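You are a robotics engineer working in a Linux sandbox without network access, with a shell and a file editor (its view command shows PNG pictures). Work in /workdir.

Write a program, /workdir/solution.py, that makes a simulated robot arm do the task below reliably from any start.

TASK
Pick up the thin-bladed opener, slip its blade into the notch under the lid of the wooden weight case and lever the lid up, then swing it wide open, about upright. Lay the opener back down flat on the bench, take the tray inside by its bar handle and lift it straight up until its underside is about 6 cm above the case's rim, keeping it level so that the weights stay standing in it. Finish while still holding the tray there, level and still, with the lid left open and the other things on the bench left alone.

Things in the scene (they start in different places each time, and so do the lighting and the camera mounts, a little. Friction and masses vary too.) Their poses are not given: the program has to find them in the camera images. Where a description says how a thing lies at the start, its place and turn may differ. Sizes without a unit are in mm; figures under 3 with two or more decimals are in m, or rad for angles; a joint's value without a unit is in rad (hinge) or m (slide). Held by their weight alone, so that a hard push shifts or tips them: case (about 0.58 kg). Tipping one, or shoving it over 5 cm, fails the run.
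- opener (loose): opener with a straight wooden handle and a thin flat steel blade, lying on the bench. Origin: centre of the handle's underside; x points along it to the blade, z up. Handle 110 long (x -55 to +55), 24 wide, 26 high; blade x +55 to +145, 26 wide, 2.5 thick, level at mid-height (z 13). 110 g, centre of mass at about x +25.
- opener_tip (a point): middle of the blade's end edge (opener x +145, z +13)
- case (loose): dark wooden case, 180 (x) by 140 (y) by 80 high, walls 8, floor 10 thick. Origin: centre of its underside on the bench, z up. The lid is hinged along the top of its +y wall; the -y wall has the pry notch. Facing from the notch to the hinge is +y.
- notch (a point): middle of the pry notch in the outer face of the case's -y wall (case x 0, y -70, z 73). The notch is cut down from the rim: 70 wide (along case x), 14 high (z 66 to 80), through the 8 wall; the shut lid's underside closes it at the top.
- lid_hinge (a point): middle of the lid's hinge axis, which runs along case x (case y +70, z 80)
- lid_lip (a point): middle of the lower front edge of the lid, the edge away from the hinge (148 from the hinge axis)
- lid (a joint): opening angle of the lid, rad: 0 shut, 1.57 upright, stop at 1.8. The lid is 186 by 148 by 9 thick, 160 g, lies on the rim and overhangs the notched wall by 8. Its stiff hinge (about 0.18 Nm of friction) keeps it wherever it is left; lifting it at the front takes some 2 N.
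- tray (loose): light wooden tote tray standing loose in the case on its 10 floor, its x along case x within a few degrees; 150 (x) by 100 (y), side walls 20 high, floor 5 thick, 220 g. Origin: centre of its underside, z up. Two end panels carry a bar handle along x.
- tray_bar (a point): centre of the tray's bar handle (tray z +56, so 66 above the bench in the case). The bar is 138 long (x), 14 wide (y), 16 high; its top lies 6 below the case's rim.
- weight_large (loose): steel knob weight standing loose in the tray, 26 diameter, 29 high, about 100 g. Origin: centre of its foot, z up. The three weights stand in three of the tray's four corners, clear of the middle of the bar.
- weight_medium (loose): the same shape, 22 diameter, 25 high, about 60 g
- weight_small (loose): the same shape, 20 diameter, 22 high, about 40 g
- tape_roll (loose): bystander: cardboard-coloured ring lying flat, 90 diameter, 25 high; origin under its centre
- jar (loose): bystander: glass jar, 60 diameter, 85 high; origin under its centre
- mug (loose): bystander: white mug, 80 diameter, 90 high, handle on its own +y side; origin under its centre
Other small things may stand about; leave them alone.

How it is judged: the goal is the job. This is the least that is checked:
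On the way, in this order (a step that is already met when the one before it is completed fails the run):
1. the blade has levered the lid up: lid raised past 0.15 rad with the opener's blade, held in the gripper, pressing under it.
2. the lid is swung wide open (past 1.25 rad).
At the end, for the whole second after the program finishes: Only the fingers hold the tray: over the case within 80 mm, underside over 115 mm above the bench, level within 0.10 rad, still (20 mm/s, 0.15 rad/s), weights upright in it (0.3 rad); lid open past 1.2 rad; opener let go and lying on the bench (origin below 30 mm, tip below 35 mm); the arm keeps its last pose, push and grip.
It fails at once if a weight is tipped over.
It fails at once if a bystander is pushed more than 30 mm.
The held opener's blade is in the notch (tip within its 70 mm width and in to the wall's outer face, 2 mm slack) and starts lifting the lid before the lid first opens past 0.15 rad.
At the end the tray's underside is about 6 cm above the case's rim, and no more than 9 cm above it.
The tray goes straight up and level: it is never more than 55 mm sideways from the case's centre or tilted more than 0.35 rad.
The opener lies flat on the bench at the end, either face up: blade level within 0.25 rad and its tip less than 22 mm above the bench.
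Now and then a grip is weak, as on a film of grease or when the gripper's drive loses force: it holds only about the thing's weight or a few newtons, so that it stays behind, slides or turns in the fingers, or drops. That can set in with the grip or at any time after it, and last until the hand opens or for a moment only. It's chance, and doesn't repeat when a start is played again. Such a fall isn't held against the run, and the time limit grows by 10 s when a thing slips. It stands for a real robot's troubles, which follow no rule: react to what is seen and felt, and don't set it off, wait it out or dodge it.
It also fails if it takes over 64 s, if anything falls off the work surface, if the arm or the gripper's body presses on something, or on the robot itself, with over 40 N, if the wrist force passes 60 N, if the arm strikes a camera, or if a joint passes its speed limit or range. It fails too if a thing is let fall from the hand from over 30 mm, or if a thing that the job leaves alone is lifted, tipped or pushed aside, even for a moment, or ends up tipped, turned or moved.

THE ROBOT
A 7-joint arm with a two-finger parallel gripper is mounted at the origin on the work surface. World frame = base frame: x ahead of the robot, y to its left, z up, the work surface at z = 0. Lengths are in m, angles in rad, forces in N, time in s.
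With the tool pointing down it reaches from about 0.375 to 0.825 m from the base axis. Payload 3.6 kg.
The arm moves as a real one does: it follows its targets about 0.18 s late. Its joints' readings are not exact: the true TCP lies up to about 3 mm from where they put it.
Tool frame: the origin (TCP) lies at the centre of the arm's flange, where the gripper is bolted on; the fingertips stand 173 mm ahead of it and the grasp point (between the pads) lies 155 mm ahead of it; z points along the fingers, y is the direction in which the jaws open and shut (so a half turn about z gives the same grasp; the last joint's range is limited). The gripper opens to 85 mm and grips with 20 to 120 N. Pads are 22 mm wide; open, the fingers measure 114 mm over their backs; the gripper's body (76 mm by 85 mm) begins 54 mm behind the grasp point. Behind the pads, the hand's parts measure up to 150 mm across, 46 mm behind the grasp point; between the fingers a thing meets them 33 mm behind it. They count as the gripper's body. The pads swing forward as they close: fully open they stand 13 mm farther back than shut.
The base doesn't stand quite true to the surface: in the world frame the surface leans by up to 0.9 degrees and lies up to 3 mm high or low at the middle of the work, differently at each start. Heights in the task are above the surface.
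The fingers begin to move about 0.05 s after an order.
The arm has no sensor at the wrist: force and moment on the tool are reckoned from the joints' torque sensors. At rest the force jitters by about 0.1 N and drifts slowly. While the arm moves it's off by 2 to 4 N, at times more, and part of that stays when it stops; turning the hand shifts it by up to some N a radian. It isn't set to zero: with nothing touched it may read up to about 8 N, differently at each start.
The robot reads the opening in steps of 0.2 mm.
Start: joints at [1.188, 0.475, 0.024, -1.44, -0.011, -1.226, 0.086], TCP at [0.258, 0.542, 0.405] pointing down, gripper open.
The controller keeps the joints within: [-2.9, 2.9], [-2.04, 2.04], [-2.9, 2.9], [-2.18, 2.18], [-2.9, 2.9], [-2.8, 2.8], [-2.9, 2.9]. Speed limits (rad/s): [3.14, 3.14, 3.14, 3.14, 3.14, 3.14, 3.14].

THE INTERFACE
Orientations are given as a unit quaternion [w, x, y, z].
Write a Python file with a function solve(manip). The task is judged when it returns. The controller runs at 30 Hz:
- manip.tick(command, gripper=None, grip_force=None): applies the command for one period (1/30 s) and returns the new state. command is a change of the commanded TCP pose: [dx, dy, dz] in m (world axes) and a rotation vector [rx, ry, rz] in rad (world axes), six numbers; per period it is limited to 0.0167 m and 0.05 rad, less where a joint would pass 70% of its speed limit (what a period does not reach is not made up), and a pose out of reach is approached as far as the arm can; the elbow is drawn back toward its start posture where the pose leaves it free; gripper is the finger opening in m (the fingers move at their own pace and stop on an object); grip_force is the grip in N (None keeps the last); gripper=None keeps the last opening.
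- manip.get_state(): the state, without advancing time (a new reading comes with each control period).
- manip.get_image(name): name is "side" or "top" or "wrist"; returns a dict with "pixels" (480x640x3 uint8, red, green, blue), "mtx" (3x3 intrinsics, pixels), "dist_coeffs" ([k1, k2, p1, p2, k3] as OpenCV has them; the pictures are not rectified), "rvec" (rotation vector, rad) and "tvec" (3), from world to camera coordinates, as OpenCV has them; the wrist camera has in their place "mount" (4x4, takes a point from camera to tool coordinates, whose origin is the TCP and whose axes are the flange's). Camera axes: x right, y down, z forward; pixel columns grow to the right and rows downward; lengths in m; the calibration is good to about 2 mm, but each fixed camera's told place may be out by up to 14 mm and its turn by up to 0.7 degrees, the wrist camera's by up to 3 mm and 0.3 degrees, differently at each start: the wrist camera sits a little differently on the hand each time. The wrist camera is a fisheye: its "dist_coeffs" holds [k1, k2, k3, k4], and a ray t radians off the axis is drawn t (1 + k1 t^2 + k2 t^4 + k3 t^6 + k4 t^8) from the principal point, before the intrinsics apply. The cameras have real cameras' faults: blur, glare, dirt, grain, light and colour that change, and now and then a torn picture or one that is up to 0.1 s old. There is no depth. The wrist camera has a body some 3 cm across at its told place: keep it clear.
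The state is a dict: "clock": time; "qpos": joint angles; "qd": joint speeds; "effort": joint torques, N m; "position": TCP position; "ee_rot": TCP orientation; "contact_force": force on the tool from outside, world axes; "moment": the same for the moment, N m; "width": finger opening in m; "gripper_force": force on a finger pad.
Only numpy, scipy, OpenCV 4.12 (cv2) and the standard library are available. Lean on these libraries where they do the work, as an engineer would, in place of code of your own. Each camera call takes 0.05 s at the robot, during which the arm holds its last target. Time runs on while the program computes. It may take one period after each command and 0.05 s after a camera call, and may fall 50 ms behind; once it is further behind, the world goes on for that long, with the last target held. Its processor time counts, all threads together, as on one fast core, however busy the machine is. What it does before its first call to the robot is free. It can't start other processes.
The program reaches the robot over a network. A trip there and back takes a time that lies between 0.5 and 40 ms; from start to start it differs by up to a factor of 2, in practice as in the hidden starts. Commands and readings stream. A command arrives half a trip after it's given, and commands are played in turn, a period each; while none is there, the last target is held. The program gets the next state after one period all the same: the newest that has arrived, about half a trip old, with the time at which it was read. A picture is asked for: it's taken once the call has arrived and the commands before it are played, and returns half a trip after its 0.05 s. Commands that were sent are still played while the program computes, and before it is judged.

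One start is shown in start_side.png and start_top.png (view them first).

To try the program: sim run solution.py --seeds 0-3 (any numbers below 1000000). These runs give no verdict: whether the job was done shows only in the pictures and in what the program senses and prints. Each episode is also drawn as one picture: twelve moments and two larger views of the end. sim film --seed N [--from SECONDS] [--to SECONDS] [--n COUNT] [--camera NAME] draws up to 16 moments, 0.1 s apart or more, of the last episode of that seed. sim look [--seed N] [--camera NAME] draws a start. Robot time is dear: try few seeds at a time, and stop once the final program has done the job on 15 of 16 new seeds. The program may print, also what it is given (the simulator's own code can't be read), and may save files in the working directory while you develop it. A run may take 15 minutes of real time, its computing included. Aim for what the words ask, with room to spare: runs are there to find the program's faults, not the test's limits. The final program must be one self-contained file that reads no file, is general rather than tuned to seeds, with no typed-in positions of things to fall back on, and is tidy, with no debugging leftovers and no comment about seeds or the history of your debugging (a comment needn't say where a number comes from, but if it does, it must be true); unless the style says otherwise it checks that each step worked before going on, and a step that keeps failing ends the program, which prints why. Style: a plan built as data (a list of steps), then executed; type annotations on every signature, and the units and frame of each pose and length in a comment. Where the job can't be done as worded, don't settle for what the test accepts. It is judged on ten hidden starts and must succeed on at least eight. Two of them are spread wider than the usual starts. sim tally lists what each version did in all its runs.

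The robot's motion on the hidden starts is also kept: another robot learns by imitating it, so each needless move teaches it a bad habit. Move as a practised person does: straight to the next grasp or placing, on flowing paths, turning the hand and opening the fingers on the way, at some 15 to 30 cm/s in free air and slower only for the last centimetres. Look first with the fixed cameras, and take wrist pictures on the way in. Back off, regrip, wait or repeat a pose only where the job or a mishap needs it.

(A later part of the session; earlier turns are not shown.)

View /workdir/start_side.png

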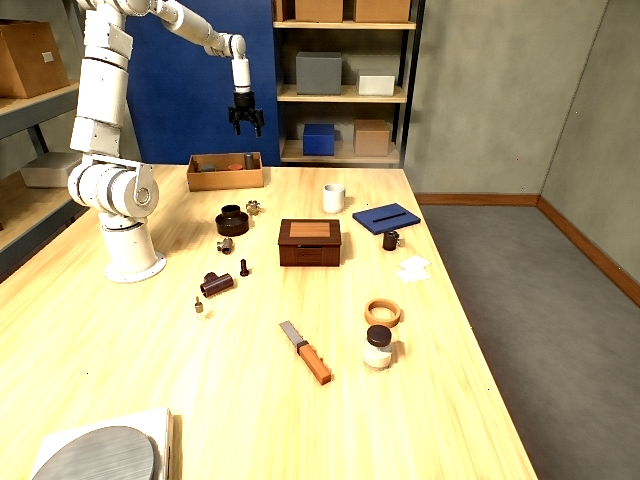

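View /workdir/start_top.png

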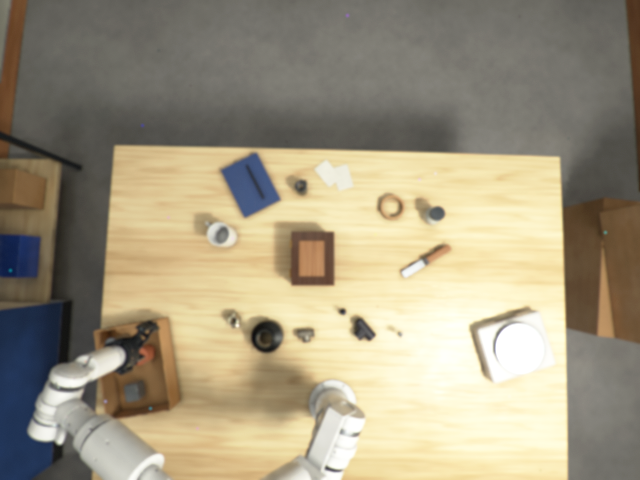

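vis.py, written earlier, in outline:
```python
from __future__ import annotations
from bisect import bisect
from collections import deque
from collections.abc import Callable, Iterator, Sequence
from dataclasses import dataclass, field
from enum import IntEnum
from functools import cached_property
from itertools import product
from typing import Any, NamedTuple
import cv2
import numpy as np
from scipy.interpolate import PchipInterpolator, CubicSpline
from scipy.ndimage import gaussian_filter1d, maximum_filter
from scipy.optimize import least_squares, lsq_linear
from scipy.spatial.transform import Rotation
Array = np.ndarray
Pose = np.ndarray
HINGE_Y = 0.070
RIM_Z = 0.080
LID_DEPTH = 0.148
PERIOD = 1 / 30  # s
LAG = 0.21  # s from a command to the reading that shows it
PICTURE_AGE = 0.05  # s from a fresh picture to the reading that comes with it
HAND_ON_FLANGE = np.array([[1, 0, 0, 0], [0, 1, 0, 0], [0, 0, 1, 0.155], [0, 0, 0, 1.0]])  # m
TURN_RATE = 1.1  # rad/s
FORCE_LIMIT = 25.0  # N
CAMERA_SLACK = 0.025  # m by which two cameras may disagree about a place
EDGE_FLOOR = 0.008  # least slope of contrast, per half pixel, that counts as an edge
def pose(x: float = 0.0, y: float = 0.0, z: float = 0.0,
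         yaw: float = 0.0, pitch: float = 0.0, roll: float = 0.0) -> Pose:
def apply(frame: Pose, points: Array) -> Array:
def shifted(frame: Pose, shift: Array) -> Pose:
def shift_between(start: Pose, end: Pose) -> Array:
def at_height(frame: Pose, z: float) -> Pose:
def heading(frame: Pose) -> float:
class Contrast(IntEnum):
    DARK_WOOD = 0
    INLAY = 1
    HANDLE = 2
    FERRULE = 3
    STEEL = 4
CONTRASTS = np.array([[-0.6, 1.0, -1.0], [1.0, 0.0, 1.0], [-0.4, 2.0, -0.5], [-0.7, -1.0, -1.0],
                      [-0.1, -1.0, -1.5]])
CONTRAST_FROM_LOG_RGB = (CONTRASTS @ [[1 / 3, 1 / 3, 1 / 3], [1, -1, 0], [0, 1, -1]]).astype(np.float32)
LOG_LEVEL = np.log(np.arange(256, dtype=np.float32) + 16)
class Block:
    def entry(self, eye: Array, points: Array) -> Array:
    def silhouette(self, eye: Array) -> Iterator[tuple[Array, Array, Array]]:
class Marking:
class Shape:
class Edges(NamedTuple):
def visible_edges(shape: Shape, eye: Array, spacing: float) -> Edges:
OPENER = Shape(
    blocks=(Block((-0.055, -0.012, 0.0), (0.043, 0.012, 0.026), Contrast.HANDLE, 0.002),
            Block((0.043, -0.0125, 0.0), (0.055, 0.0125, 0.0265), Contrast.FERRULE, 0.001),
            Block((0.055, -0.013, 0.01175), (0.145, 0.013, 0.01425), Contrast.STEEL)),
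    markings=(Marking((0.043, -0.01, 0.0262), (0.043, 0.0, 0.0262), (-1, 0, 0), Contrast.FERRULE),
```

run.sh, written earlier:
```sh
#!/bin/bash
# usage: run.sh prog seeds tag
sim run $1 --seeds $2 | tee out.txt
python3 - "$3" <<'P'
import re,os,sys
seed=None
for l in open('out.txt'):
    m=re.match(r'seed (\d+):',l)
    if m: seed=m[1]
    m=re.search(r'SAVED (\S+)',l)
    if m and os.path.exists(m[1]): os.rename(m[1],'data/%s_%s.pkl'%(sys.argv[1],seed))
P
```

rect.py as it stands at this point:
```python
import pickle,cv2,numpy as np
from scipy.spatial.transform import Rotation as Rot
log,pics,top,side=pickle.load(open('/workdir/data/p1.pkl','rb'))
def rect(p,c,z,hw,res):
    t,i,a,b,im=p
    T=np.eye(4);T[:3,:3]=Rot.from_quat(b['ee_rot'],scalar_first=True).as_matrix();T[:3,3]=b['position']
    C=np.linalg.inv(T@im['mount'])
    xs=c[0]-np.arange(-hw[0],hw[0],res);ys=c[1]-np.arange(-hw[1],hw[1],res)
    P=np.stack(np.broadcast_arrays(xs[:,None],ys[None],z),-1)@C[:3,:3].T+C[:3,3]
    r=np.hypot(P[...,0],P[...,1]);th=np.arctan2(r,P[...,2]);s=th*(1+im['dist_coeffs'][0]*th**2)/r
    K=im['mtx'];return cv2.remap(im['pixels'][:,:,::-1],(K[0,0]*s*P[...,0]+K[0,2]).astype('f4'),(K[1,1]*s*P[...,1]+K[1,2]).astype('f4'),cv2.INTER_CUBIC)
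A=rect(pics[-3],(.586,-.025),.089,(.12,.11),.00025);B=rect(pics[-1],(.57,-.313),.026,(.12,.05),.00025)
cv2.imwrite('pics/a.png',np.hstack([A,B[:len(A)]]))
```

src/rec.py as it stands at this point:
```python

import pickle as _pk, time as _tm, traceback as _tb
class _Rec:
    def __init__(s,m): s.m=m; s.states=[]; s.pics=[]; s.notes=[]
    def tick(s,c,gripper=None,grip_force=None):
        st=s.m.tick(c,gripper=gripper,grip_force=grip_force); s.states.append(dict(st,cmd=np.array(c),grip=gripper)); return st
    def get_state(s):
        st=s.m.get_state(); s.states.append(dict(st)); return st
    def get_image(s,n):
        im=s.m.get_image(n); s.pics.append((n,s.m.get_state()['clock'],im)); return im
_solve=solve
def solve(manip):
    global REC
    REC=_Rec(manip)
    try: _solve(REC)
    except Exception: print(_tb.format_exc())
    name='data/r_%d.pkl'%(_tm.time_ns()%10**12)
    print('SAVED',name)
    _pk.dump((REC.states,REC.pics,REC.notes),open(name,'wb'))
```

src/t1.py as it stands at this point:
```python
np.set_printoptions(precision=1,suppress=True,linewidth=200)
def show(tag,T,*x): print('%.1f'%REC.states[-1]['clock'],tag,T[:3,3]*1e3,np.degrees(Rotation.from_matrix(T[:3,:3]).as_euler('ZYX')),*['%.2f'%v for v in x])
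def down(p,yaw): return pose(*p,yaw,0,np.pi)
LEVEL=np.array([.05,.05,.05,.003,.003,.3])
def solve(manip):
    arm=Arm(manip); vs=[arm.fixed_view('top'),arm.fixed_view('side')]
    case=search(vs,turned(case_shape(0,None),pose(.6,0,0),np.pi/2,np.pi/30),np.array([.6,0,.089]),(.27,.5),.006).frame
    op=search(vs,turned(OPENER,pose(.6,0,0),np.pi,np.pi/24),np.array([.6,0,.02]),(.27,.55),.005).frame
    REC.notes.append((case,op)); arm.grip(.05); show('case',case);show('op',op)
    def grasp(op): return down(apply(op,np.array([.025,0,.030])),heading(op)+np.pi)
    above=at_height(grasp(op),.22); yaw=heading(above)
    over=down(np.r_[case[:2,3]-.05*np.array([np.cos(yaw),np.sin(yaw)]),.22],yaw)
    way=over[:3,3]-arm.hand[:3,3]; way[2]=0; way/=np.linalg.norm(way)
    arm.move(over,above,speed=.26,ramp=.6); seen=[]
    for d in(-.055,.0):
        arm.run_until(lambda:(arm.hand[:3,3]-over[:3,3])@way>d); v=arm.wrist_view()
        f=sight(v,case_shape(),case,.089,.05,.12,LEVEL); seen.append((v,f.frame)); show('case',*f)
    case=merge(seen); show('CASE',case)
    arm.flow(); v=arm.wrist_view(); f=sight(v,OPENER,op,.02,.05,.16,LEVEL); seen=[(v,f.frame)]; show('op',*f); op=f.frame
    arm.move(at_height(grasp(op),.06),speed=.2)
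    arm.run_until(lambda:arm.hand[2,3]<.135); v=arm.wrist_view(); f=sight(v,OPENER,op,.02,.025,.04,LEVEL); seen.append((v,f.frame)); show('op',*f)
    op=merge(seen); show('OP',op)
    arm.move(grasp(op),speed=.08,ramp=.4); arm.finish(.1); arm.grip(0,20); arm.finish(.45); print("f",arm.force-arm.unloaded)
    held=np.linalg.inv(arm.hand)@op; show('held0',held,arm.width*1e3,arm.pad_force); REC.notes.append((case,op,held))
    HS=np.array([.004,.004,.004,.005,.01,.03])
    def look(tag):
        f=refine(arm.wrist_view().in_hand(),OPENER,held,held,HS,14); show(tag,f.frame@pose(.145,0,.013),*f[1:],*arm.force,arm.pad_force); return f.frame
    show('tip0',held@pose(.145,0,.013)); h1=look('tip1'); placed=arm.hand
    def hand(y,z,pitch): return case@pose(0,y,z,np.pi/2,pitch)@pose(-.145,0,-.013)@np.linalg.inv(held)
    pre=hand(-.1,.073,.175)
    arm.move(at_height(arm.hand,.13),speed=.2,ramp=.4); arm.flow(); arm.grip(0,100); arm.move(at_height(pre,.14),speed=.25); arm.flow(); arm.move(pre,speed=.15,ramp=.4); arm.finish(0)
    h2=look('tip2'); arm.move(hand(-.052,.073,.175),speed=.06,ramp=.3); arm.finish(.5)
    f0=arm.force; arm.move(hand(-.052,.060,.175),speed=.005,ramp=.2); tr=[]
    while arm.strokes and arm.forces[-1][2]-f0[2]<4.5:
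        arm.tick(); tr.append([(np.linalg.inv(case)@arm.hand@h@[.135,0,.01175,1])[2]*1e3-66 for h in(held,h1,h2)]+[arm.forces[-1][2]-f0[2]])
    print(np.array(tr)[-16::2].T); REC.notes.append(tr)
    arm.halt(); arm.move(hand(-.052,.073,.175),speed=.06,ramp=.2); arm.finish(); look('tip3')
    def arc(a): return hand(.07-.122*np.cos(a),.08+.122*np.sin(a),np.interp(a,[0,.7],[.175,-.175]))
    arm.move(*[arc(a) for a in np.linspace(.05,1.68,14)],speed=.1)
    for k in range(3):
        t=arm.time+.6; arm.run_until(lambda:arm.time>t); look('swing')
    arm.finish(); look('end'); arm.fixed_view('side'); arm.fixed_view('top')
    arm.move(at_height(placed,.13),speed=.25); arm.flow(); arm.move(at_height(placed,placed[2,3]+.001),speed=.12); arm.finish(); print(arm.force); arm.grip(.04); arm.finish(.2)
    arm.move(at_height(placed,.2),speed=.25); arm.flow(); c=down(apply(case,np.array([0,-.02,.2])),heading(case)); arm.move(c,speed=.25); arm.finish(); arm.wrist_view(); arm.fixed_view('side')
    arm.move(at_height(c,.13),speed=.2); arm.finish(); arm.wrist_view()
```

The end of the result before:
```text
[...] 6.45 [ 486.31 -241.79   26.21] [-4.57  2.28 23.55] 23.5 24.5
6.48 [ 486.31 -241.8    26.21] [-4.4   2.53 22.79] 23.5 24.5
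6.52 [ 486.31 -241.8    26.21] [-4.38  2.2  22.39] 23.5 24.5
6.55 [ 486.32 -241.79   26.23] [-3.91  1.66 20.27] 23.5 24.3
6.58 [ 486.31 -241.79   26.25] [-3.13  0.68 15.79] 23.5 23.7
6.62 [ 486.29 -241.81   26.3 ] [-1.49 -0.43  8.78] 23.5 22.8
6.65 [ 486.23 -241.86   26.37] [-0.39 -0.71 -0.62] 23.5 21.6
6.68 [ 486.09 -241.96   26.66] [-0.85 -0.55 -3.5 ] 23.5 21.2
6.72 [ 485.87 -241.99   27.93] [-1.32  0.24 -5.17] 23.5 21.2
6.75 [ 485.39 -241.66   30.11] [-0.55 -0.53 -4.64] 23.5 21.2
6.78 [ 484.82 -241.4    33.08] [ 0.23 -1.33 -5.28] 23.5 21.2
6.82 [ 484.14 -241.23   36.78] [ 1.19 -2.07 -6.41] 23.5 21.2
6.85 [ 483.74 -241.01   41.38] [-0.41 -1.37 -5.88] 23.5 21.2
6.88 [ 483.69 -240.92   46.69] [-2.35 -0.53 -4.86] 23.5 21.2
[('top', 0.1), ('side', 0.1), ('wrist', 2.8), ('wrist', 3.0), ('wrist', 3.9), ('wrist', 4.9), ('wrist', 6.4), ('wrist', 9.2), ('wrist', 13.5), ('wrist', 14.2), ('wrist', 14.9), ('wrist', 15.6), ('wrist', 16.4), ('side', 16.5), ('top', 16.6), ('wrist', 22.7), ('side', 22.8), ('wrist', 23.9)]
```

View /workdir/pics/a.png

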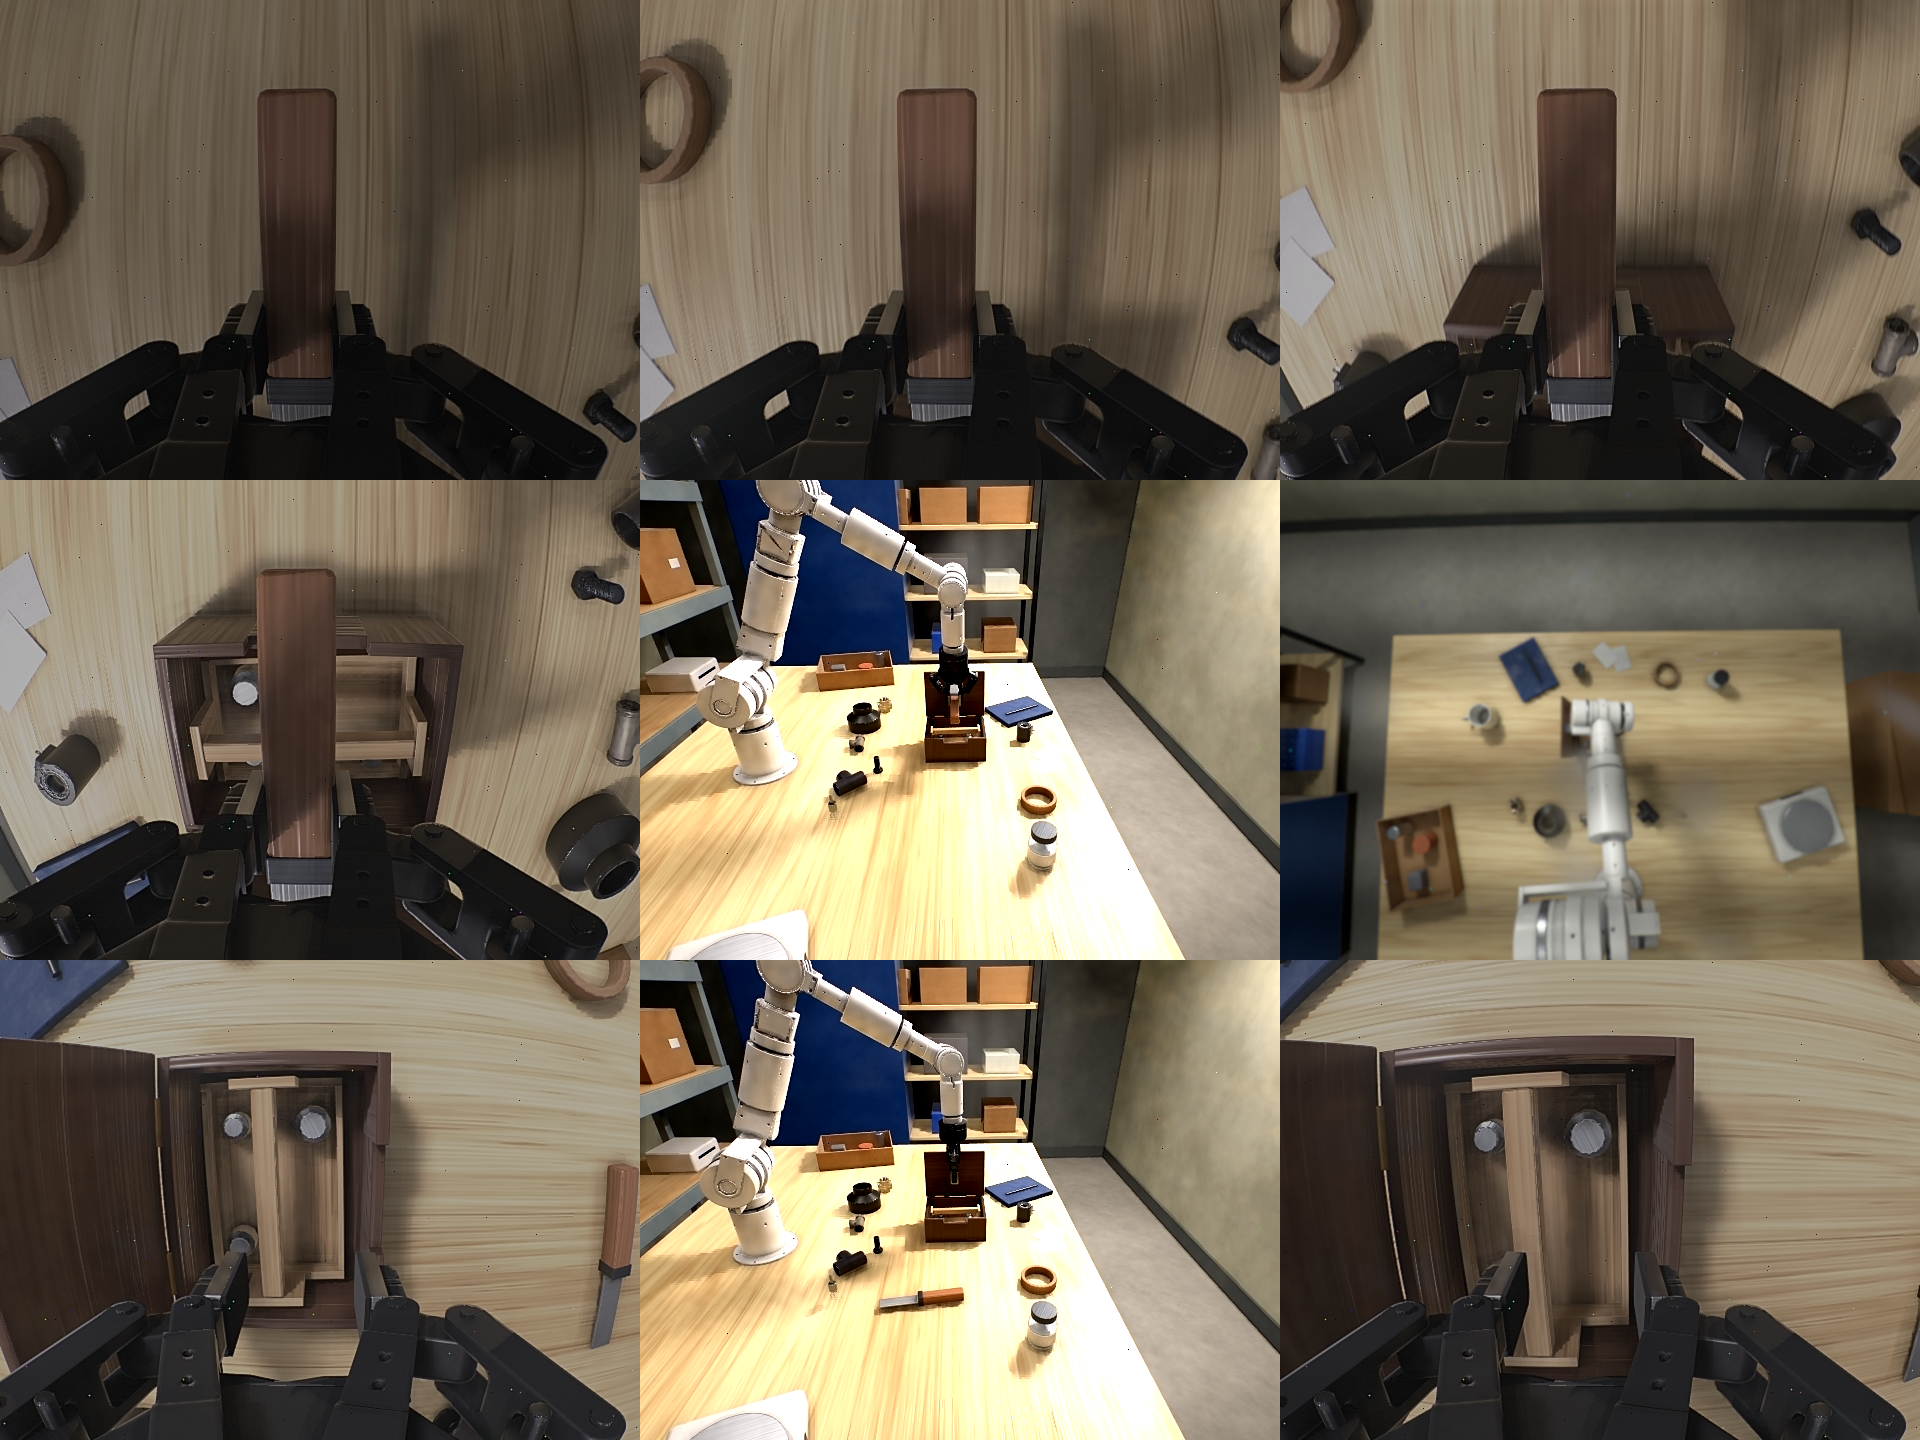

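```bash
cd /workdir; python3 - <<'E'
import pickle,numpy as np,cv2
np.set_printoptions(precision=2,suppress=True,linewidth=200)
S,p,n=pickle.load(open('data/t1_22.pkl','rb'))
t=np.array([x['clock'] for x in S]);q=np.array([x['qpos'] for x in S]);qd=np.array([x['qd'] for x in S]);e=np.array([x['effort'] for x in S])
for a in np.arange(6,21.5,.33):
    k=(t>=a)&(t<a+.33);
    if k.sum(): i=np.where(k)[0]; print('%.1f'%a,np.abs(qd[k]).max(0),'q7 rate %.2f'%((q[i[-1],6]-q[i[0],6])/(t[i[-1]]-t[i[0]])),'eff7',e[k,6].min().round(2),e[k,6].max().round(2),'pad',np.round([S[j]['gripper_force'] for j in i[::4]],0),S[i[0]]['width'],S[i[0]]['contact_force'])
E
```

```text
6.0 [0.02 0.02 0.03 0.05 0.04 0.1  0.1 ] q7 rate 0.03 eff7 0.16 0.25 pad [ 0. 23. 23.] 0.037913999999999996 [-1.4  -0.55 -3.68]
6.3 [0.03 0.02 0.03 0.02 0.03 0.02 0.02] q7 rate 0.01 eff7 0.09 0.17 pad [24. 24. 22.] 0.023496 [-4.66  2.35 22.2 ]
6.7 [0.02 0.28 0.01 0.11 0.07 0.39 0.05] q7 rate 0.04 eff7 -0.33 0.47 pad [21. 21. 68.] 0.023496 [-0.85 -0.55 -3.5 ]
7.0 [0.14 0.28 0.1  0.13 0.07 0.4  0.45] q7 rate 0.19 eff7 -0.15 0.4 pad [102. 102. 102.] 0.021716 [ 1.05 -0.86 -5.66]
7.3 [0.36 0.09 0.25 0.05 0.08 0.09 1.1 ] q7 rate 0.88 eff7 0.07 0.34 pad [102. 102. 102.] 0.021716 [-1.46 -2.29 -4.75]
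7.7 [0.39 0.07 0.28 0.03 0.08 0.09 1.2 ] q7 rate 1.19 eff7 0.02 0.51 pad [102. 102. 102.] 0.021716 [-2.35  0.69 -5.8 ]
8.0 [0.39 0.11 0.28 0.09 0.05 0.04 1.21] q7 rate 1.23 eff7 -0.17 0.4 pad [102. 102. 102.] 0.021716 [-0.91  0.92 -4.56]
8.3 [0.37 0.15 0.26 0.14 0.05 0.11 1.21] q7 rate 1.23 eff7 -0.19 0.36 pad [102. 102. 102.] 0.021716 [ 0.14 -0.42 -3.45]
8.6 [0.3  0.17 0.22 0.14 0.07 0.12 1.18] q7 rate 0.92 eff7 -0.18 0.58 pad [102. 102. 102.] 0.021716 [ 1.47 -0.17 -4.78]
9.0 [0.07 0.14 0.11 0.06 0.07 0.17 0.43] q7 rate 0.21 eff7 0.13 0.36 pad [102. 102.] 0.021716 [ 1.58 -2.   -2.76]
9.3 [0.07 0.04 0.09 0.04 0.09 0.04 0.12] q7 rate 0.09 eff7 0.31 0.61 pad [102. 102. 102.] 0.021716 [ 2.43 -0.55 -5.19]
9.6 [0.08 0.06 0.1  0.05 0.09 0.02 0.16] q7 rate 0.17 eff7 0.02 0.44 pad [102. 102. 102.] 0.021716 [-0.23 -0.16 -3.89]
10.0 [0.08 0.05 0.07 0.04 0.08 0.01 0.16] q7 rate 0.17 eff7 0.05 0.26 pad [102. 102. 102.] 0.021716 [ 1.78 -2.1  -3.4 ]
10.3 [0.07 0.03 0.1  0.03 0.08 0.01 0.12] q7 rate 0.09 eff7 -0.01 0.48 pad [102. 102. 102.] 0.021716 [ 0.38 -1.89 -3.59]
10.6 [0.07 0.03 0.07 0.02 0.07 0.01 0.05] q7 rate 0.05 eff7 0.04 0.65 pad [102. 102. 102.] 0.021716 [ 0.74  0.81 -5.37]
11.0 [0.07 0.02 0.07 0.02 0.07 0.01 0.04] q7 rate 0.05 eff7 0.19 0.5 pad [102. 102. 102.] 0.021716 [ 0.35 -0.3  -3.74]
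11.3 [0.03 0.01 0.06 0.02 0.05 0.01 0.04] q7 rate 0.04 eff7 0.33 0.51 pad [102. 102. 102.] 0.021716 [ 1.92  0.51 -3.82]
11.6 [0.04 0.01 0.05 0.02 0.04 0.01 0.03] q7 rate 0.04 eff7 -0.03 0.29 pad [102. 102. 102.] 0.021716 [ 1.59 -1.08 -3.72]
11.9 [0.03 0.01 0.05 0.02 0.04 0.01 0.03] q7 rate 0.03 eff7 -0.27 0.07 pad [102. 102. 102.] 0.021716 [-0.82 -1.17 -3.62]
12.3 [0.03 0.01 0.04 0.02 0.03 0.01 0.03] q7 rate 0.03 eff7 -0.19 -0.01 pad [102. 102. 102.] 0.021716 [-0.7  -1.24 -4.47]
12.6 [0.03 0.01 0.04 0.01 0.03 0.01 0.02] q7 rate 0.02 eff7 -0.13 0.14 pad [102. 102. 103.] 0.021716 [-0.23 -2.01 -0.68]
12.9 [0.02 0.06 0.04 0.01 0.03 0.09 0.08] q7 rate 0.03 eff7 -0.1 0.21 pad [103. 103. 102.] 0.021716 [-0.67 -0.42  2.93]
13.3 [0.02 0.05 0.03 0.01 0.03 0.06 0.02] q7 rate 0.02 eff7 0.16 0.48 pad [102. 102. 102.] 0.021716 [-0.13  0.41 -3.37]
13.6 [0.11 0.09 0.1  0.05 0.04 0.12 0.13] q7 rate -0.01 eff7 0.02 0.37 pad [102. 102. 102.] 0.021716 [ 0.23  0.23 -4.49]
13.9 [0.57 0.17 0.37 0.16 0.5  0.33 0.57] q7 rate -0.46 eff7 -0.4 0.09 pad [102. 101.] 0.021716 [-0.03 -0.85 -5.94]
14.3 [0.5  0.1  0.34 0.12 0.45 0.28 0.36] q7 rate -0.32 eff7 -0.59 0.05 pad [101. 102. 102.] 0.021716 [-0.3   0.26 -5.99]
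14.6 [0.15 0.1  0.14 0.07 0.2  0.2  0.13] q7 rate 0.06 eff7 -0.45 0.04 pad [102. 102. 102.] 0.021716 [ 0.13 -2.08 -6.28]
14.9 [0.12 0.08 0.03 0.02 0.01 0.07 0.14] q7 rate 0.13 eff7 -0.32 0.4 pad [102. 102. 102.] 0.021716 [-0.74 -3.79 -5.12]
15.2 [0.14 0.07 0.03 0.01 0.02 0.04 0.16] q7 rate 0.17 eff7 -0.34 0.15 pad [102. 102. 102.] 0.021716 [-0.88 -3.04 -3.76]
15.6 [0.14 0.04 0.04 0.02 0.04 0.04 0.16] q7 rate 0.14 eff7 -0.35 0.23 pad [102. 102. 102.] 0.021716 [-1.26 -2.12 -4.34]
15.9 [0.12 0.01 0.03 0.03 0.07 0.06 3.07] q7 rate 0.08 eff7 -0.27 0.37 pad [102. 102. 102.] 0.021716 [ 0.49 -3.22 -4.3 ]
16.2 [0.01 0.   0.   0.01 0.01 0.01 3.42] q7 rate 0.01 eff7 0.21 0.34 pad [102. 102.] 0.021716 [ 2.05 -1.3  -5.43]
16.6 [0.04 0.   0.04 0.03 0.04 0.   3.31] q7 rate -0.07 eff7 -0.2 0.18 pad [102. 102. 102.] 0.021716 [ 1.31 -0.92 -4.9 ]
16.9 [0.33 0.   0.11 0.1  0.18 0.02 1.13] q7 rate -0.82 eff7 -0.39 0.04 pad [102. 102. 102.] 0.021716 [ 0.54  1.15 -3.58]
17.2 [0.35 0.   0.11 0.11 0.2  0.07 1.24] q7 rate -1.23 eff7 -0.41 0.35 pad [102. 102. 102.] 0.021716 [-0.01  0.12 -3.86]
17.6 [0.35 0.02 0.1  0.1  0.21 0.13 1.22] q7 rate -1.24 eff7 -0.37 0.09 pad [102. 102. 102.] 0.021716 [ 1.49 -0.26 -3.78]
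17.9 [0.36 0.03 0.09 0.1  0.2  0.18 1.24] q7 rate -1.25 eff7 -0.33 0.07 pad [102. 102. 102.] 0.021716 [-0.82  0.39 -4.27]
18.2 [0.37 0.09 0.09 0.09 0.18 0.21 1.24] q7 rate -1.09 eff7 -0.39 0.09 pad [102. 102. 102.] 0.021716 [ 0.    0.95 -4.14]
18.5 [0.15 0.2  0.1  0.08 0.07 0.26 0.63] q7 rate -0.27 eff7 -0.38 0.06 pad [102. 102. 102.] 0.021716 [ 0.66 -1.59 -3.58]
18.9 [0.07 0.2  0.11 0.07 0.   0.26 0.04] q7 rate -0.02 eff7 -0.21 0.12 pad [102. 102. 102.] 0.021716 [-0.59 -1.25 -4.  ]
19.2 [0.07 0.2  0.09 0.04 0.04 0.23 0.03] q7 rate -0.02 eff7 -0.13 0.29 pad [102. 102. 102.] 0.021716 [-0.81 -0.4  -5.4 ]
19.5 [0.04 0.05 0.06 0.01 0.08 0.06 0.04] q7 rate -0.04 eff7 -0.34 0.18 pad [102. 103.   2.] 0.021716 [ 0.38 -1.11 -4.95]
19.9 [0.03 0.02 0.05 0.03 0.04 0.07 0.04] q7 rate -0.04 eff7 -0.32 -0.1 pad [0. 0. 0.] 0.033819999999999996 [-0.56 -1.49 -1.82]
20.2 [0.02 0.32 0.03 0.15 0.05 0.45 0.04] q7 rate -0.04 eff7 -0.42 0.27 pad [0. 0. 0.] 0.040049999999999995 [-1.65 -2.65 -3.96]
20.5 [0.02 0.33 0.01 0.24 0.05 0.54 0.04] q7 rate -0.04 eff7 -0.52 0.12 pad [0. 0. 0.] 0.040049999999999995 [ 1.84 -0.6  -3.32]
20.9 [0.3  0.29 0.02 0.24 0.03 0.51 0.35] q7 rate 0.15 eff7 -0.11 0.27 pad [0. 0. 0.] 0.040049999999999995 [-0.65 -0.6  -2.37]
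21.2 [0.45 0.12 0.02 0.08 0.01 0.13 0.57] q7 rate 0.52 eff7 -0.01 0.26 pad [0. 0. 0.] 0.040049999999999995 [-0.45 -0.78 -1.47]
```

```bash
cd /workdir; cat src/0_head.py src/a_vision.py src/b_arm.py > vis.py; cat > util.py <<'E'
import pickle
from vis import *
np.set_printoptions(precision=2,suppress=True,linewidth=200)
def load(name):
    S,pics,notes=pickle.load(open('/workdir/data/%s.pkl'%name,'rb'));track=[]
    for s in S:
        f=pose(*s['position']);f[:3,:3]=Rotation.from_quat(s['ee_rot'],scalar_first=True).as_matrix();track.append((s['clock'],f@HAND_ON_FLANGE))
    V=[]
    for n,c,p in pics:
        if n!='wrist': v=View(p,np.linalg.inv(shifted(np.eye(4),np.r_[p['tvec'],p['rvec']])))
        else:
            oh=np.linalg.inv(HAND_ON_FLANGE)@p['mount'];e,h=(pose_at(track,c-PICTURE_AGE+dt) for dt in(-.04,0))
            w=[s['width'] for s in S if s['clock']<=c][-1]
            v=View(p,h@oh,h,w,shift_between(e@oh,h@oh)/.04)
        v.name=n;v.clock=c;V.append(v)
    return S,V,notes
def bgr(v): return v.picture['pixels'][:,:,::-1].copy()
def draw(v,shape,T,img,col=(0,255,0),s=1):
    e=v.edges(shape,T,.004)
    for u in v.project(apply(T,e.points)): cv2.circle(img,tuple(np.round((u+.5)*s-.5).astype(int)),1 if s>1 else 0,col,-1)
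def show(T): return '%s %s'%((T[:3,3]*1e3).round(1),np.degrees(Rotation.from_matrix(T[:3,:3]).as_euler('ZYX')).round(1))
E
python3 - <<'E'
from util import *
S,V,n=load('t1_22');case=n[1][0]
for x in S:
    if 15.6<x['clock']<16.05 or 16.75<x['clock']<17: print('%.2f'%x['clock'],x['qd'],x['contact_force'],x['moment'],'%.4f'%x['qpos'][6],x['effort'][6].round(2))
v=V[15];img=cv2.resize(bgr(v),None,fx=2,fy=2)
for a,c in((1.57,(255,0,0)),(1.68,(0,255,0)),(1.8,(0,0,255))): draw(v,case_shape(a),case,img,c,2)
def rect(v,z):
    r=.00025;g=case[:3,:3]@np.array([[0,-r,.11],[-r,0,.09],[0,0,z]]);g[:,2]+=case[:3,3]
    return cv2.remap(bgr(v),*v.plane_map(g,(720,960)),cv2.INTER_CUBIC)
cv2.imwrite('pics/a.png',np.hstack([img[:,:900],rect(V[17],.074)]))
E
```

View /workdir/pics/a.png

```text
15.62 [ 0.14 -0.04  0.03  0.   -0.01  0.    0.16] [-1.26 -2.12 -4.34] [-0.22  0.6  -0.16] 1.4656 -0.13
15.65 [ 0.13 -0.03  0.03  0.   -0.01 -0.    0.13] [-1.12 -2.41 -4.06] [-0.36  0.47 -0.18] 1.4709 -0.12
15.68 [ 0.11 -0.02  0.02 -0.   -0.   -0.    0.11] [-1.32 -3.95 -4.17] [-0.54  0.52 -0.41] 1.4757 -0.35
15.72 [ 0.09 -0.02  0.02 -0.    0.    0.    0.11] [-0.46 -2.14 -5.38] [-0.2   0.55 -0.11] 1.4799 -0.08
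15.75 [ 0.08 -0.02  0.01  0.   -0.    0.    0.11] [ 1.46 -2.44 -4.37] [-0.35  0.14  0.05] 1.4841 0.17
15.78 [ 0.1  -0.02  0.    0.   -0.04 -0.    0.11] [ 0.85 -3.04 -3.54] [-0.42  0.13  0.09] 1.4886 0.2
15.82 [ 0.1  -0.02  0.01 -0.   -0.01  0.01  0.12] [ 1.   -3.14 -4.27] [-0.37  0.25 -0.  ] 1.4932 0.08
15.85 [ 0.11 -0.01  0.03 -0.02 -0.01  0.03  0.13] [ 0.37 -2.59 -2.76] [-0.4   0.19  0.01] 1.4978 0.11
15.88 [ 0.11 -0.01  0.04 -0.02 -0.    0.04  0.13] [ 0.88 -1.75 -4.3 ] [-0.11  0.28  0.13] 1.5027 0.23
15.92 [ 0.12 -0.01  0.03 -0.02  0.01  0.04  0.09] [ 0.49 -3.22 -4.3 ] [-0.26  0.37 -0.14] 1.5077 -0.07
15.95 [ 0.1  -0.01  0.02 -0.03  0.05  0.06 -1.49] [-0.83 -3.25 -4.78] [-0.29  0.53 -0.33] 1.5152 -0.27
15.98 [ 0.09 -0.01  0.02 -0.02  0.07  0.03 -2.54] [-0.24 -2.03 -4.4 ] [-0.18  0.45 -0.15] 1.5183 -0.11
16.02 [ 0.09 -0.    0.02 -0.02 -0.02  0.02 -3.07] [ 1.84 -1.31 -3.54] [-0.16  0.09  0.13] 1.5209 0.24
16.78 [-0.01 -0.    0.02 -0.01 -0.01  0.    3.31] [ 0.1  -0.6  -4.15] [0.08 0.41 0.07] 1.5311 -0.15
16.82 [-0.03 -0.    0.02 -0.01 -0.01  0.    3.21] [-0.39  1.4  -3.86] [0.27 0.42 0.19] 1.5275 -0.03
16.85 [-0.04 -0.    0.03 -0.02 -0.02  0.    2.69] [-1.38  1.37 -3.32] [0.25 0.48 0.03] 1.5216 -0.2
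16.88 [-0.04 -0.    0.04 -0.03 -0.04  0.   -1.29] [ 1.54  0.96 -4.91] [0.35 0.33 0.22] 1.5120 0.02
16.92 [-0.05 -0.    0.05 -0.04 -0.06  0.   -0.36] [ 0.54  1.15 -3.58] [0.24 0.28 0.18] 1.4994 -0.01
16.95 [-0.06 -0.    0.06 -0.05 -0.07 -0.   -0.46] [-0.25  0.46 -3.  ] [0.06 0.27 0.01] 1.4853 -0.18
16.98 [-0.15 -0.    0.11 -0.05 -0.04 -0.   -0.6 ] [-1.31  1.17 -4.11] [ 0.18  0.54 -0.18] 1.4674 -0.39
```

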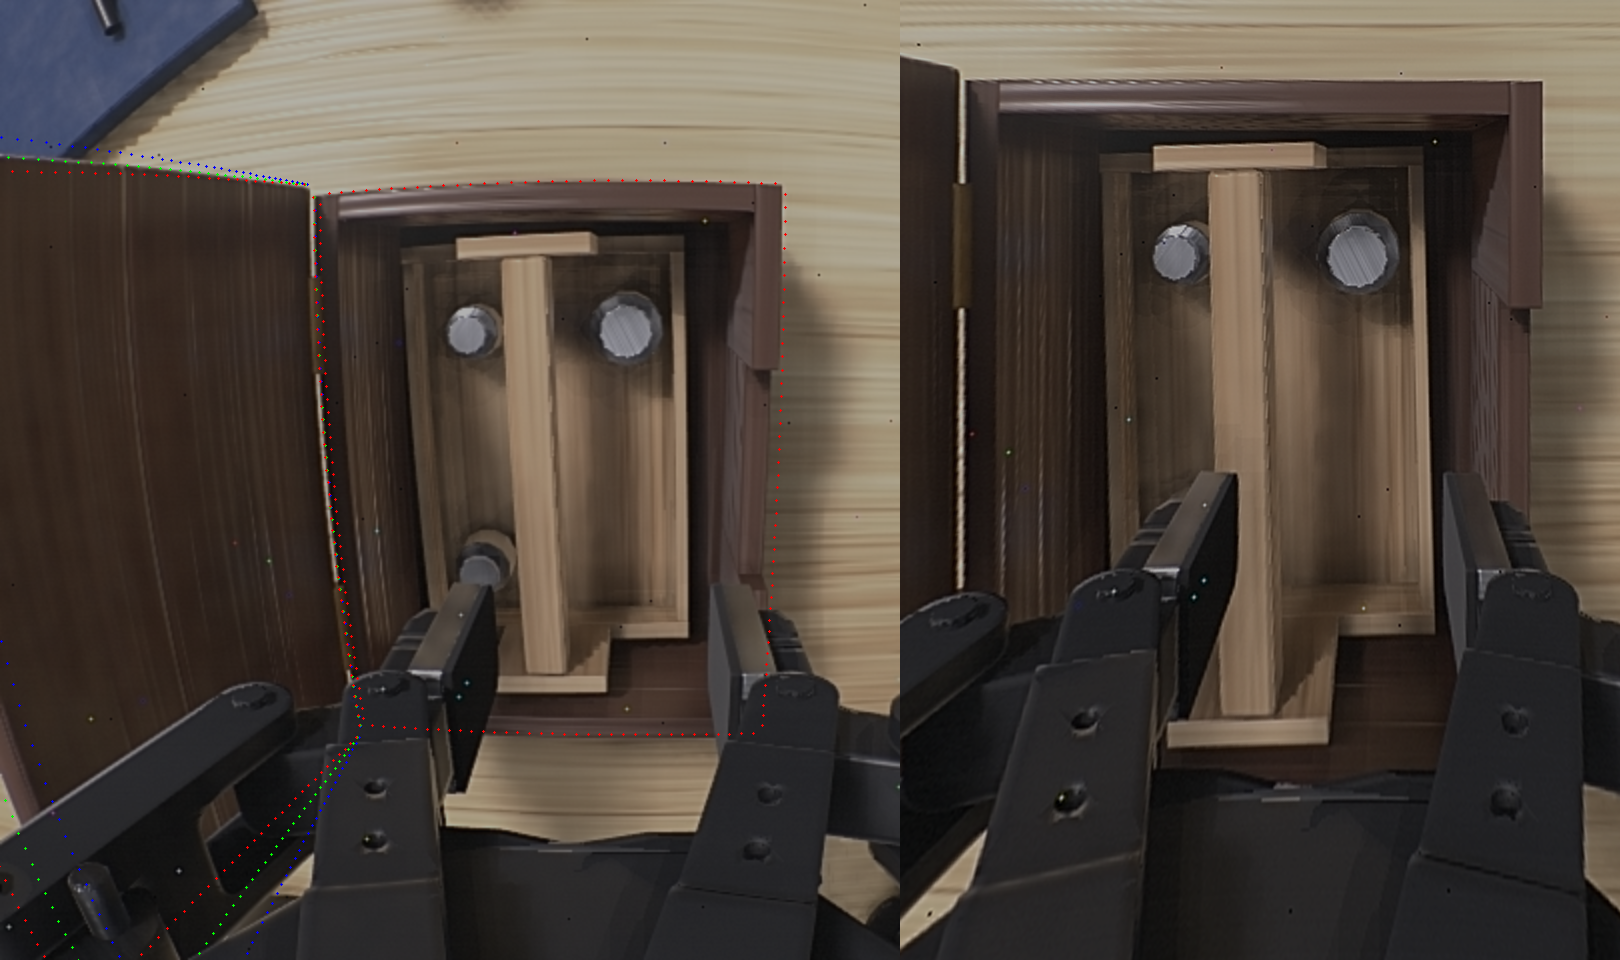

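```bash
cd /workdir; python3 - <<'E'
s=open('src/rec.py').read()
s=s.replace("    name='data","""    _S=REC.states; _t=np.array([x['clock'] for x in _S]); _k=np.r_[True,np.diff(_t)>1e-6]; _t=_t[_k]
    _q=np.array([x['qpos'] for x in _S])[_k]; _d=np.array([x['qd'] for x in _S])[_k]; _e=np.abs(_d-np.gradient(_q,_t,axis=0)).max(1)
    print('BUZZ %.2f'%_e.max(),' '.join('%.2f:%.1f'%(a,b) for a,b in zip(_t,_e) if b>.35))
    name='data""")
open('src/rec.py','w').write(s)
s=open('src/t1.py').read()
s=s.replace("arm.grip(0,20); arm.finish(.45);","arm.grip(0,20); arm.finish(.27);").replace("h1=look('tip1');","h1=held;")
s=s.replace("arm.grip(0,100)","arm.grip(0,GRIP)").replace("LEVEL=","GRIP=100\nLEVEL=",1)
s=s.replace("arm.finish(); look('end')","arm.finish(); look('end'); print('swing end')")
open('src/t1.py','w').write(s)
E
cat src/0_head.py src/a_vision.py src/b_arm.py src/t1.py src/rec.py > dev.py; ./run.sh dev.py 20-21 t1 | grep -v ' case \| op \|drawn';  sed -i 's/^GRIP=100/GRIP=50/' dev.py; ./run.sh dev.py 22-23 t2| grep -v ' case \| op \|drawn'
```

```text
seed 20: ran (25.17 s, 0.23 s of it while the program computed)
  peaks (forces smoothed over 0.04 s; joint_speed as a share of its limit): {'wrist_N': 11.9, 'joint_speed': 0.89}
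  printed:
    2.8 CASE [541.4 160.2  -1.1] [-1.9 -0.  -0. ]
    5.4 OP [ 568.6 -359.5    4.3] [158.2  -0.   -0. ]
    f [ 3.5 -0.6  5.6]
    6.5 held0 [26.2 -1.1 27.6] [179.9  -0.3 180. ] 23.50 23.80
    6.5 tip0 [-118.9   -0.7   15.4] [179.9  -0.3 180. ]
    9.0 tip2 [-118.4   -0.1   18.7] [-179.8   -1.2  179.9] 1.00 40.00 4.55 -6.24 -0.36 101.93
    [[ 3.3  3.   2.7  2.4  2.2  1.9  1.7  1.4]
     [ 3.3  3.   2.7  2.4  2.2  1.9  1.7  1.4]
     [ 0.3  0.  -0.3 -0.6 -0.8 -1.1 -1.3 -1.6]
     [ 2.7  2.5  1.4  2.4  2.4  3.4  4.2  3.3]]
    12.4 tip3 [-118.4   -0.1   18.5] [-179.8   -1.2  179.9] 1.00 40.00 2.76 -6.49 -0.64 102.05
    13.2 swing [-118.4   -0.4   18.7] [-179.7   -1.3  179.9] 1.00 40.00 3.87 -5.12 -3.68 101.69
    13.9 swing [-118.3   -0.8   18.6] [-179.6   -1.2  179.9] 1.00 40.00 4.47 -8.40 -2.83 101.97
    14.6 swing [-118.4   -1.    17.9] [-179.6   -0.7  179.9] 1.00 40.00 4.76 -8.48 -1.66 101.99
    15.3 end [-118.4   -0.6   17.6] [-179.7   -0.6  179.9] 0.97 40.00 4.43 -8.35 -0.02 102.10
    swing end
    [ 6.4 -1.1 -1.4]
    BUZZ 2.68 11.51:1.2 11.54:1.5 11.57:2.1 11.61:1.8 11.64:1.9 11.68:2.0 11.71:1.4 11.74:2.5 11.78:0.5 11.81:2.6 11.84:1.0 11.88:1.9 11.91:2.3 11.97:2.3 12.01:2.0 12.04:0.6 12.07:2.6 12.11:0.7 12.14:2.6 12.92:1.4 12.95:1.1 12.98:2.2 13.02:0.9 13.05:2.4 13.16:1.0 14.68:2.2 14.71:0.4 14.74:2.5 14.81:2.5 14.88:2.5 14.94:2.5 14.97:0.4 15.01:2.5 15.04:0.6 15.07:2.5 15.11:0.8 15.14:2.4 15.18:0.9 15.21:2.4 15.24:1.1 15.28:2.3 15.35:2.6 15.43:2.6 15.50:2.4 15.53:1.0 15.57:2.5 15.60:0.8 15.63:2.5 15.67:0.6 15.70:2.6 15.77:2.7 15.80:1.2
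    SAVED data/r_989777401898.pkl
seed 21: ran (24.91 s, 0.23 s of it while the program computed)
  peaks (forces smoothed over 0.04 s; joint_speed as a share of its limit): {'wrist_N': 10.66, 'joint_speed': 0.94}
  printed:
    2.5 CASE [528.1 198.5   0.7] [-9.9  0.1 -0.1]
    4.9 OP [ 605.4 -214.5    1.9] [155.8  -0.   -0.1]
    f [ 0.5 -1.   3. ]
    6.1 held0 [25.2 -0.4 28. ] [-180.    -0.3  179.8] 23.50 24.08
    6.1 tip0 [-119.8   -0.4   15.8] [-180.    -0.3  179.8]
    8.6 tip2 [-119.8   -0.1   17.1] [-179.8   -0.9  179.8] 1.00 41.00 -2.43 -0.91 -1.20 101.77
    [[ 0.2 -0.1 -0.4 -0.7 -1.  -1.2 -1.4 -1.7]
     [ 0.2 -0.1 -0.4 -0.7 -1.  -1.2 -1.4 -1.7]
     [-0.9 -1.3 -1.6 -1.9 -2.1 -2.4 -2.6 -2.9]
     [ 0.2  0.6  1.2  1.7  1.7  2.9  3.   3.8]]
    12.9 tip3 [-119.7   -0.5   17. ] [-179.7   -0.9  179.8] 0.98 41.00 -3.66 -0.02 -0.39 101.92
    13.6 swing [-119.7   -0.7   17.4] [-179.6   -1.1  179.8] 0.97 40.00 -1.93 -0.23 -4.12 101.44
    14.3 swing [-119.8   -0.9   17.1] [-179.6   -0.8  179.8] 0.93 41.00 -2.14 -0.92 -2.66 101.71
    15.1 swing [-119.8   -0.9   16.3] [-179.6   -0.4  179.8] 0.95 41.00 -2.97 -2.01 -2.40 102.05
    15.8 end [-119.8   -1.    15.8] [-179.5   -0.1  179.8] 0.97 40.00 -2.53 -1.75 0.57 102.05
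    swing end
    [-1.7 -1.2 -0.6]
    BUZZ 2.64 6.11:0.4 12.59:0.4 13.28:0.4 13.31:1.1 13.34:0.9 13.38:2.5 13.41:2.2 13.47:1.8 13.54:0.7 13.62:2.0 13.66:2.3 13.69:0.9 13.72:1.1 13.76:2.4 13.79:2.2 13.82:0.5 13.86:1.5 13.89:2.5 13.93:1.9 13.99:2.0 14.03:2.6 14.06:1.5 14.09:0.9 14.12:2.3 14.16:2.4 14.19:0.8 14.22:1.3 14.26:2.6 14.34:0.9 14.38:2.4 14.41:2.4 14.44:0.8 14.47:1.3 14.51:2.6 14.54:2.2 14.61:1.8 14.64:2.6 14.68:1.8 14.74:2.1
    SAVED data/r_990651648946.pkl
2 run
seed 22: ran (25.47 s, 0.27 s of it while the program computed)
  peaks (forces smoothed over 0.04 s; joint_speed as a share of its limit): {'wrist_N': 16.32, 'joint_speed': 0.39}
  printed:
    3.1 CASE [546.4  80.3  -3.7] [0.4 0.1 0.1]
    4.9 OP [ 509.5 -238.5   -5.1] [-172.4   -0.    -0.1]
    f [-1.4  0.9  3.5]
    6.2 held0 [24.6  0.4 28.7] [ 180.    -0.2 -179.9] 23.50 24.22
    6.2 tip0 [-120.5    0.4   16.2] [ 180.    -0.2 -179.9]
    9.0 tip2 [-121.7    0.2   15.4] [-179.9   -1.  -180. ] 1.00 38.00 0.54 -0.21 -3.54 55.28
    [[-1.4 -1.7 -2.  -2.3 -2.7 -2.9 -3.2 -3.4]
     [-1.4 -1.7 -2.  -2.3 -2.7 -2.9 -3.2 -3.4]
     [-0.6 -0.9 -1.2 -1.5 -1.9 -2.2 -2.4 -2.6]
     [ 1.2  1.8  1.6  2.4  2.   2.4  3.   4. ]]
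    13.6 tip3 [-121.6    0.4   15.3] [-179.9   -1.  -180. ] 1.00 38.00 0.23 -0.31 -5.14 55.14
    14.4 swing [-121.7    0.2   15.5] [-179.9   -1.1 -180. ] 1.00 38.00 -0.17 -0.76 -7.45 54.95
    15.1 swing [-121.7    0.1   15.5] [-179.9   -1.  -180. ] 0.97 38.00 0.26 -2.51 -5.47 55.19
    15.8 swing [-121.8   -0.4   14.4] [-179.7   -0.3 -180. ] 1.00 38.00 -0.78 -2.53 -4.51 55.28
    16.6 end [-121.8   -0.2   14. ] [-179.8   -0.1 -180. ] 1.00 38.00 1.49 -0.54 -4.17 55.38
    swing end
    [-1.4  0.4 -0.2]
    BUZZ 0.14 
    SAVED data/r_29988941211.pkl
seed 23: ran (25.97 s, 0.21 s of it while the program computed)
  peaks (forces smoothed over 0.04 s; joint_speed as a share of its limit): {'wrist_N': 14.47, 'joint_speed': 0.42}
  printed:
    2.8 CASE [447.8 117.4   0.9] [-14.8  -0.    0. ]
    5.0 OP [ 610.  -256.2    5.6] [-169.1    0.    -0. ]
    f [-1.3  1.1  3.3]
    6.1 held0 [24.6  0.3 28. ] [-180.    -0.3 -179.9] 23.50 23.90
    6.1 tip0 [-120.4    0.2   15.8] [-180.    -0.3 -179.9]
    9.1 tip2 [-120.7    0.3   16.8] [-179.9   -0.7 -179.9] 1.00 41.00 -8.16 -0.58 -1.11 14.06
    [[-0.4 -0.6 -0.9 -1.1 -1.4 -1.6 -1.8 -2.1]
     [-0.4 -0.6 -0.9 -1.1 -1.4 -1.6 -1.8 -2.1]
     [-1.4 -1.6 -1.9 -2.1 -2.4 -2.6 -2.8 -3.1]
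     [ 2.1  2.1  3.   3.2  3.5  4.   4.2  4.4]]
    13.7 tip3 [-121.4    0.2   17.7] [-179.9   -0.2 -179.9] 1.00 40.00 -8.36 -1.33 -2.63 55.17
    14.4 swing [-121.4    0.3   18.1] [-179.9   -0.5 -179.9] 0.97 40.00 -8.25 -0.60 -4.41 54.76
    15.1 swing [-121.4    0.4   17.8] [-179.9   -0.3 -179.9] 1.00 40.00 -7.63 -3.06 -4.47 54.97
    15.8 swing [-121.4    0.7   17.6] [ 180.    -0.1 -179.9] 0.95 40.00 -9.41 -2.80 -2.73 55.10
    16.6 end [-121.4    0.5   17.2] [-180.     0.1 -179.9] 0.90 40.00 -8.07 -2.21 -1.36 55.18
    swing end
    [-4.3 -0.7  9.9]
    BUZZ 0.31 
    SAVED data/r_35430247016.pkl
2 run
```

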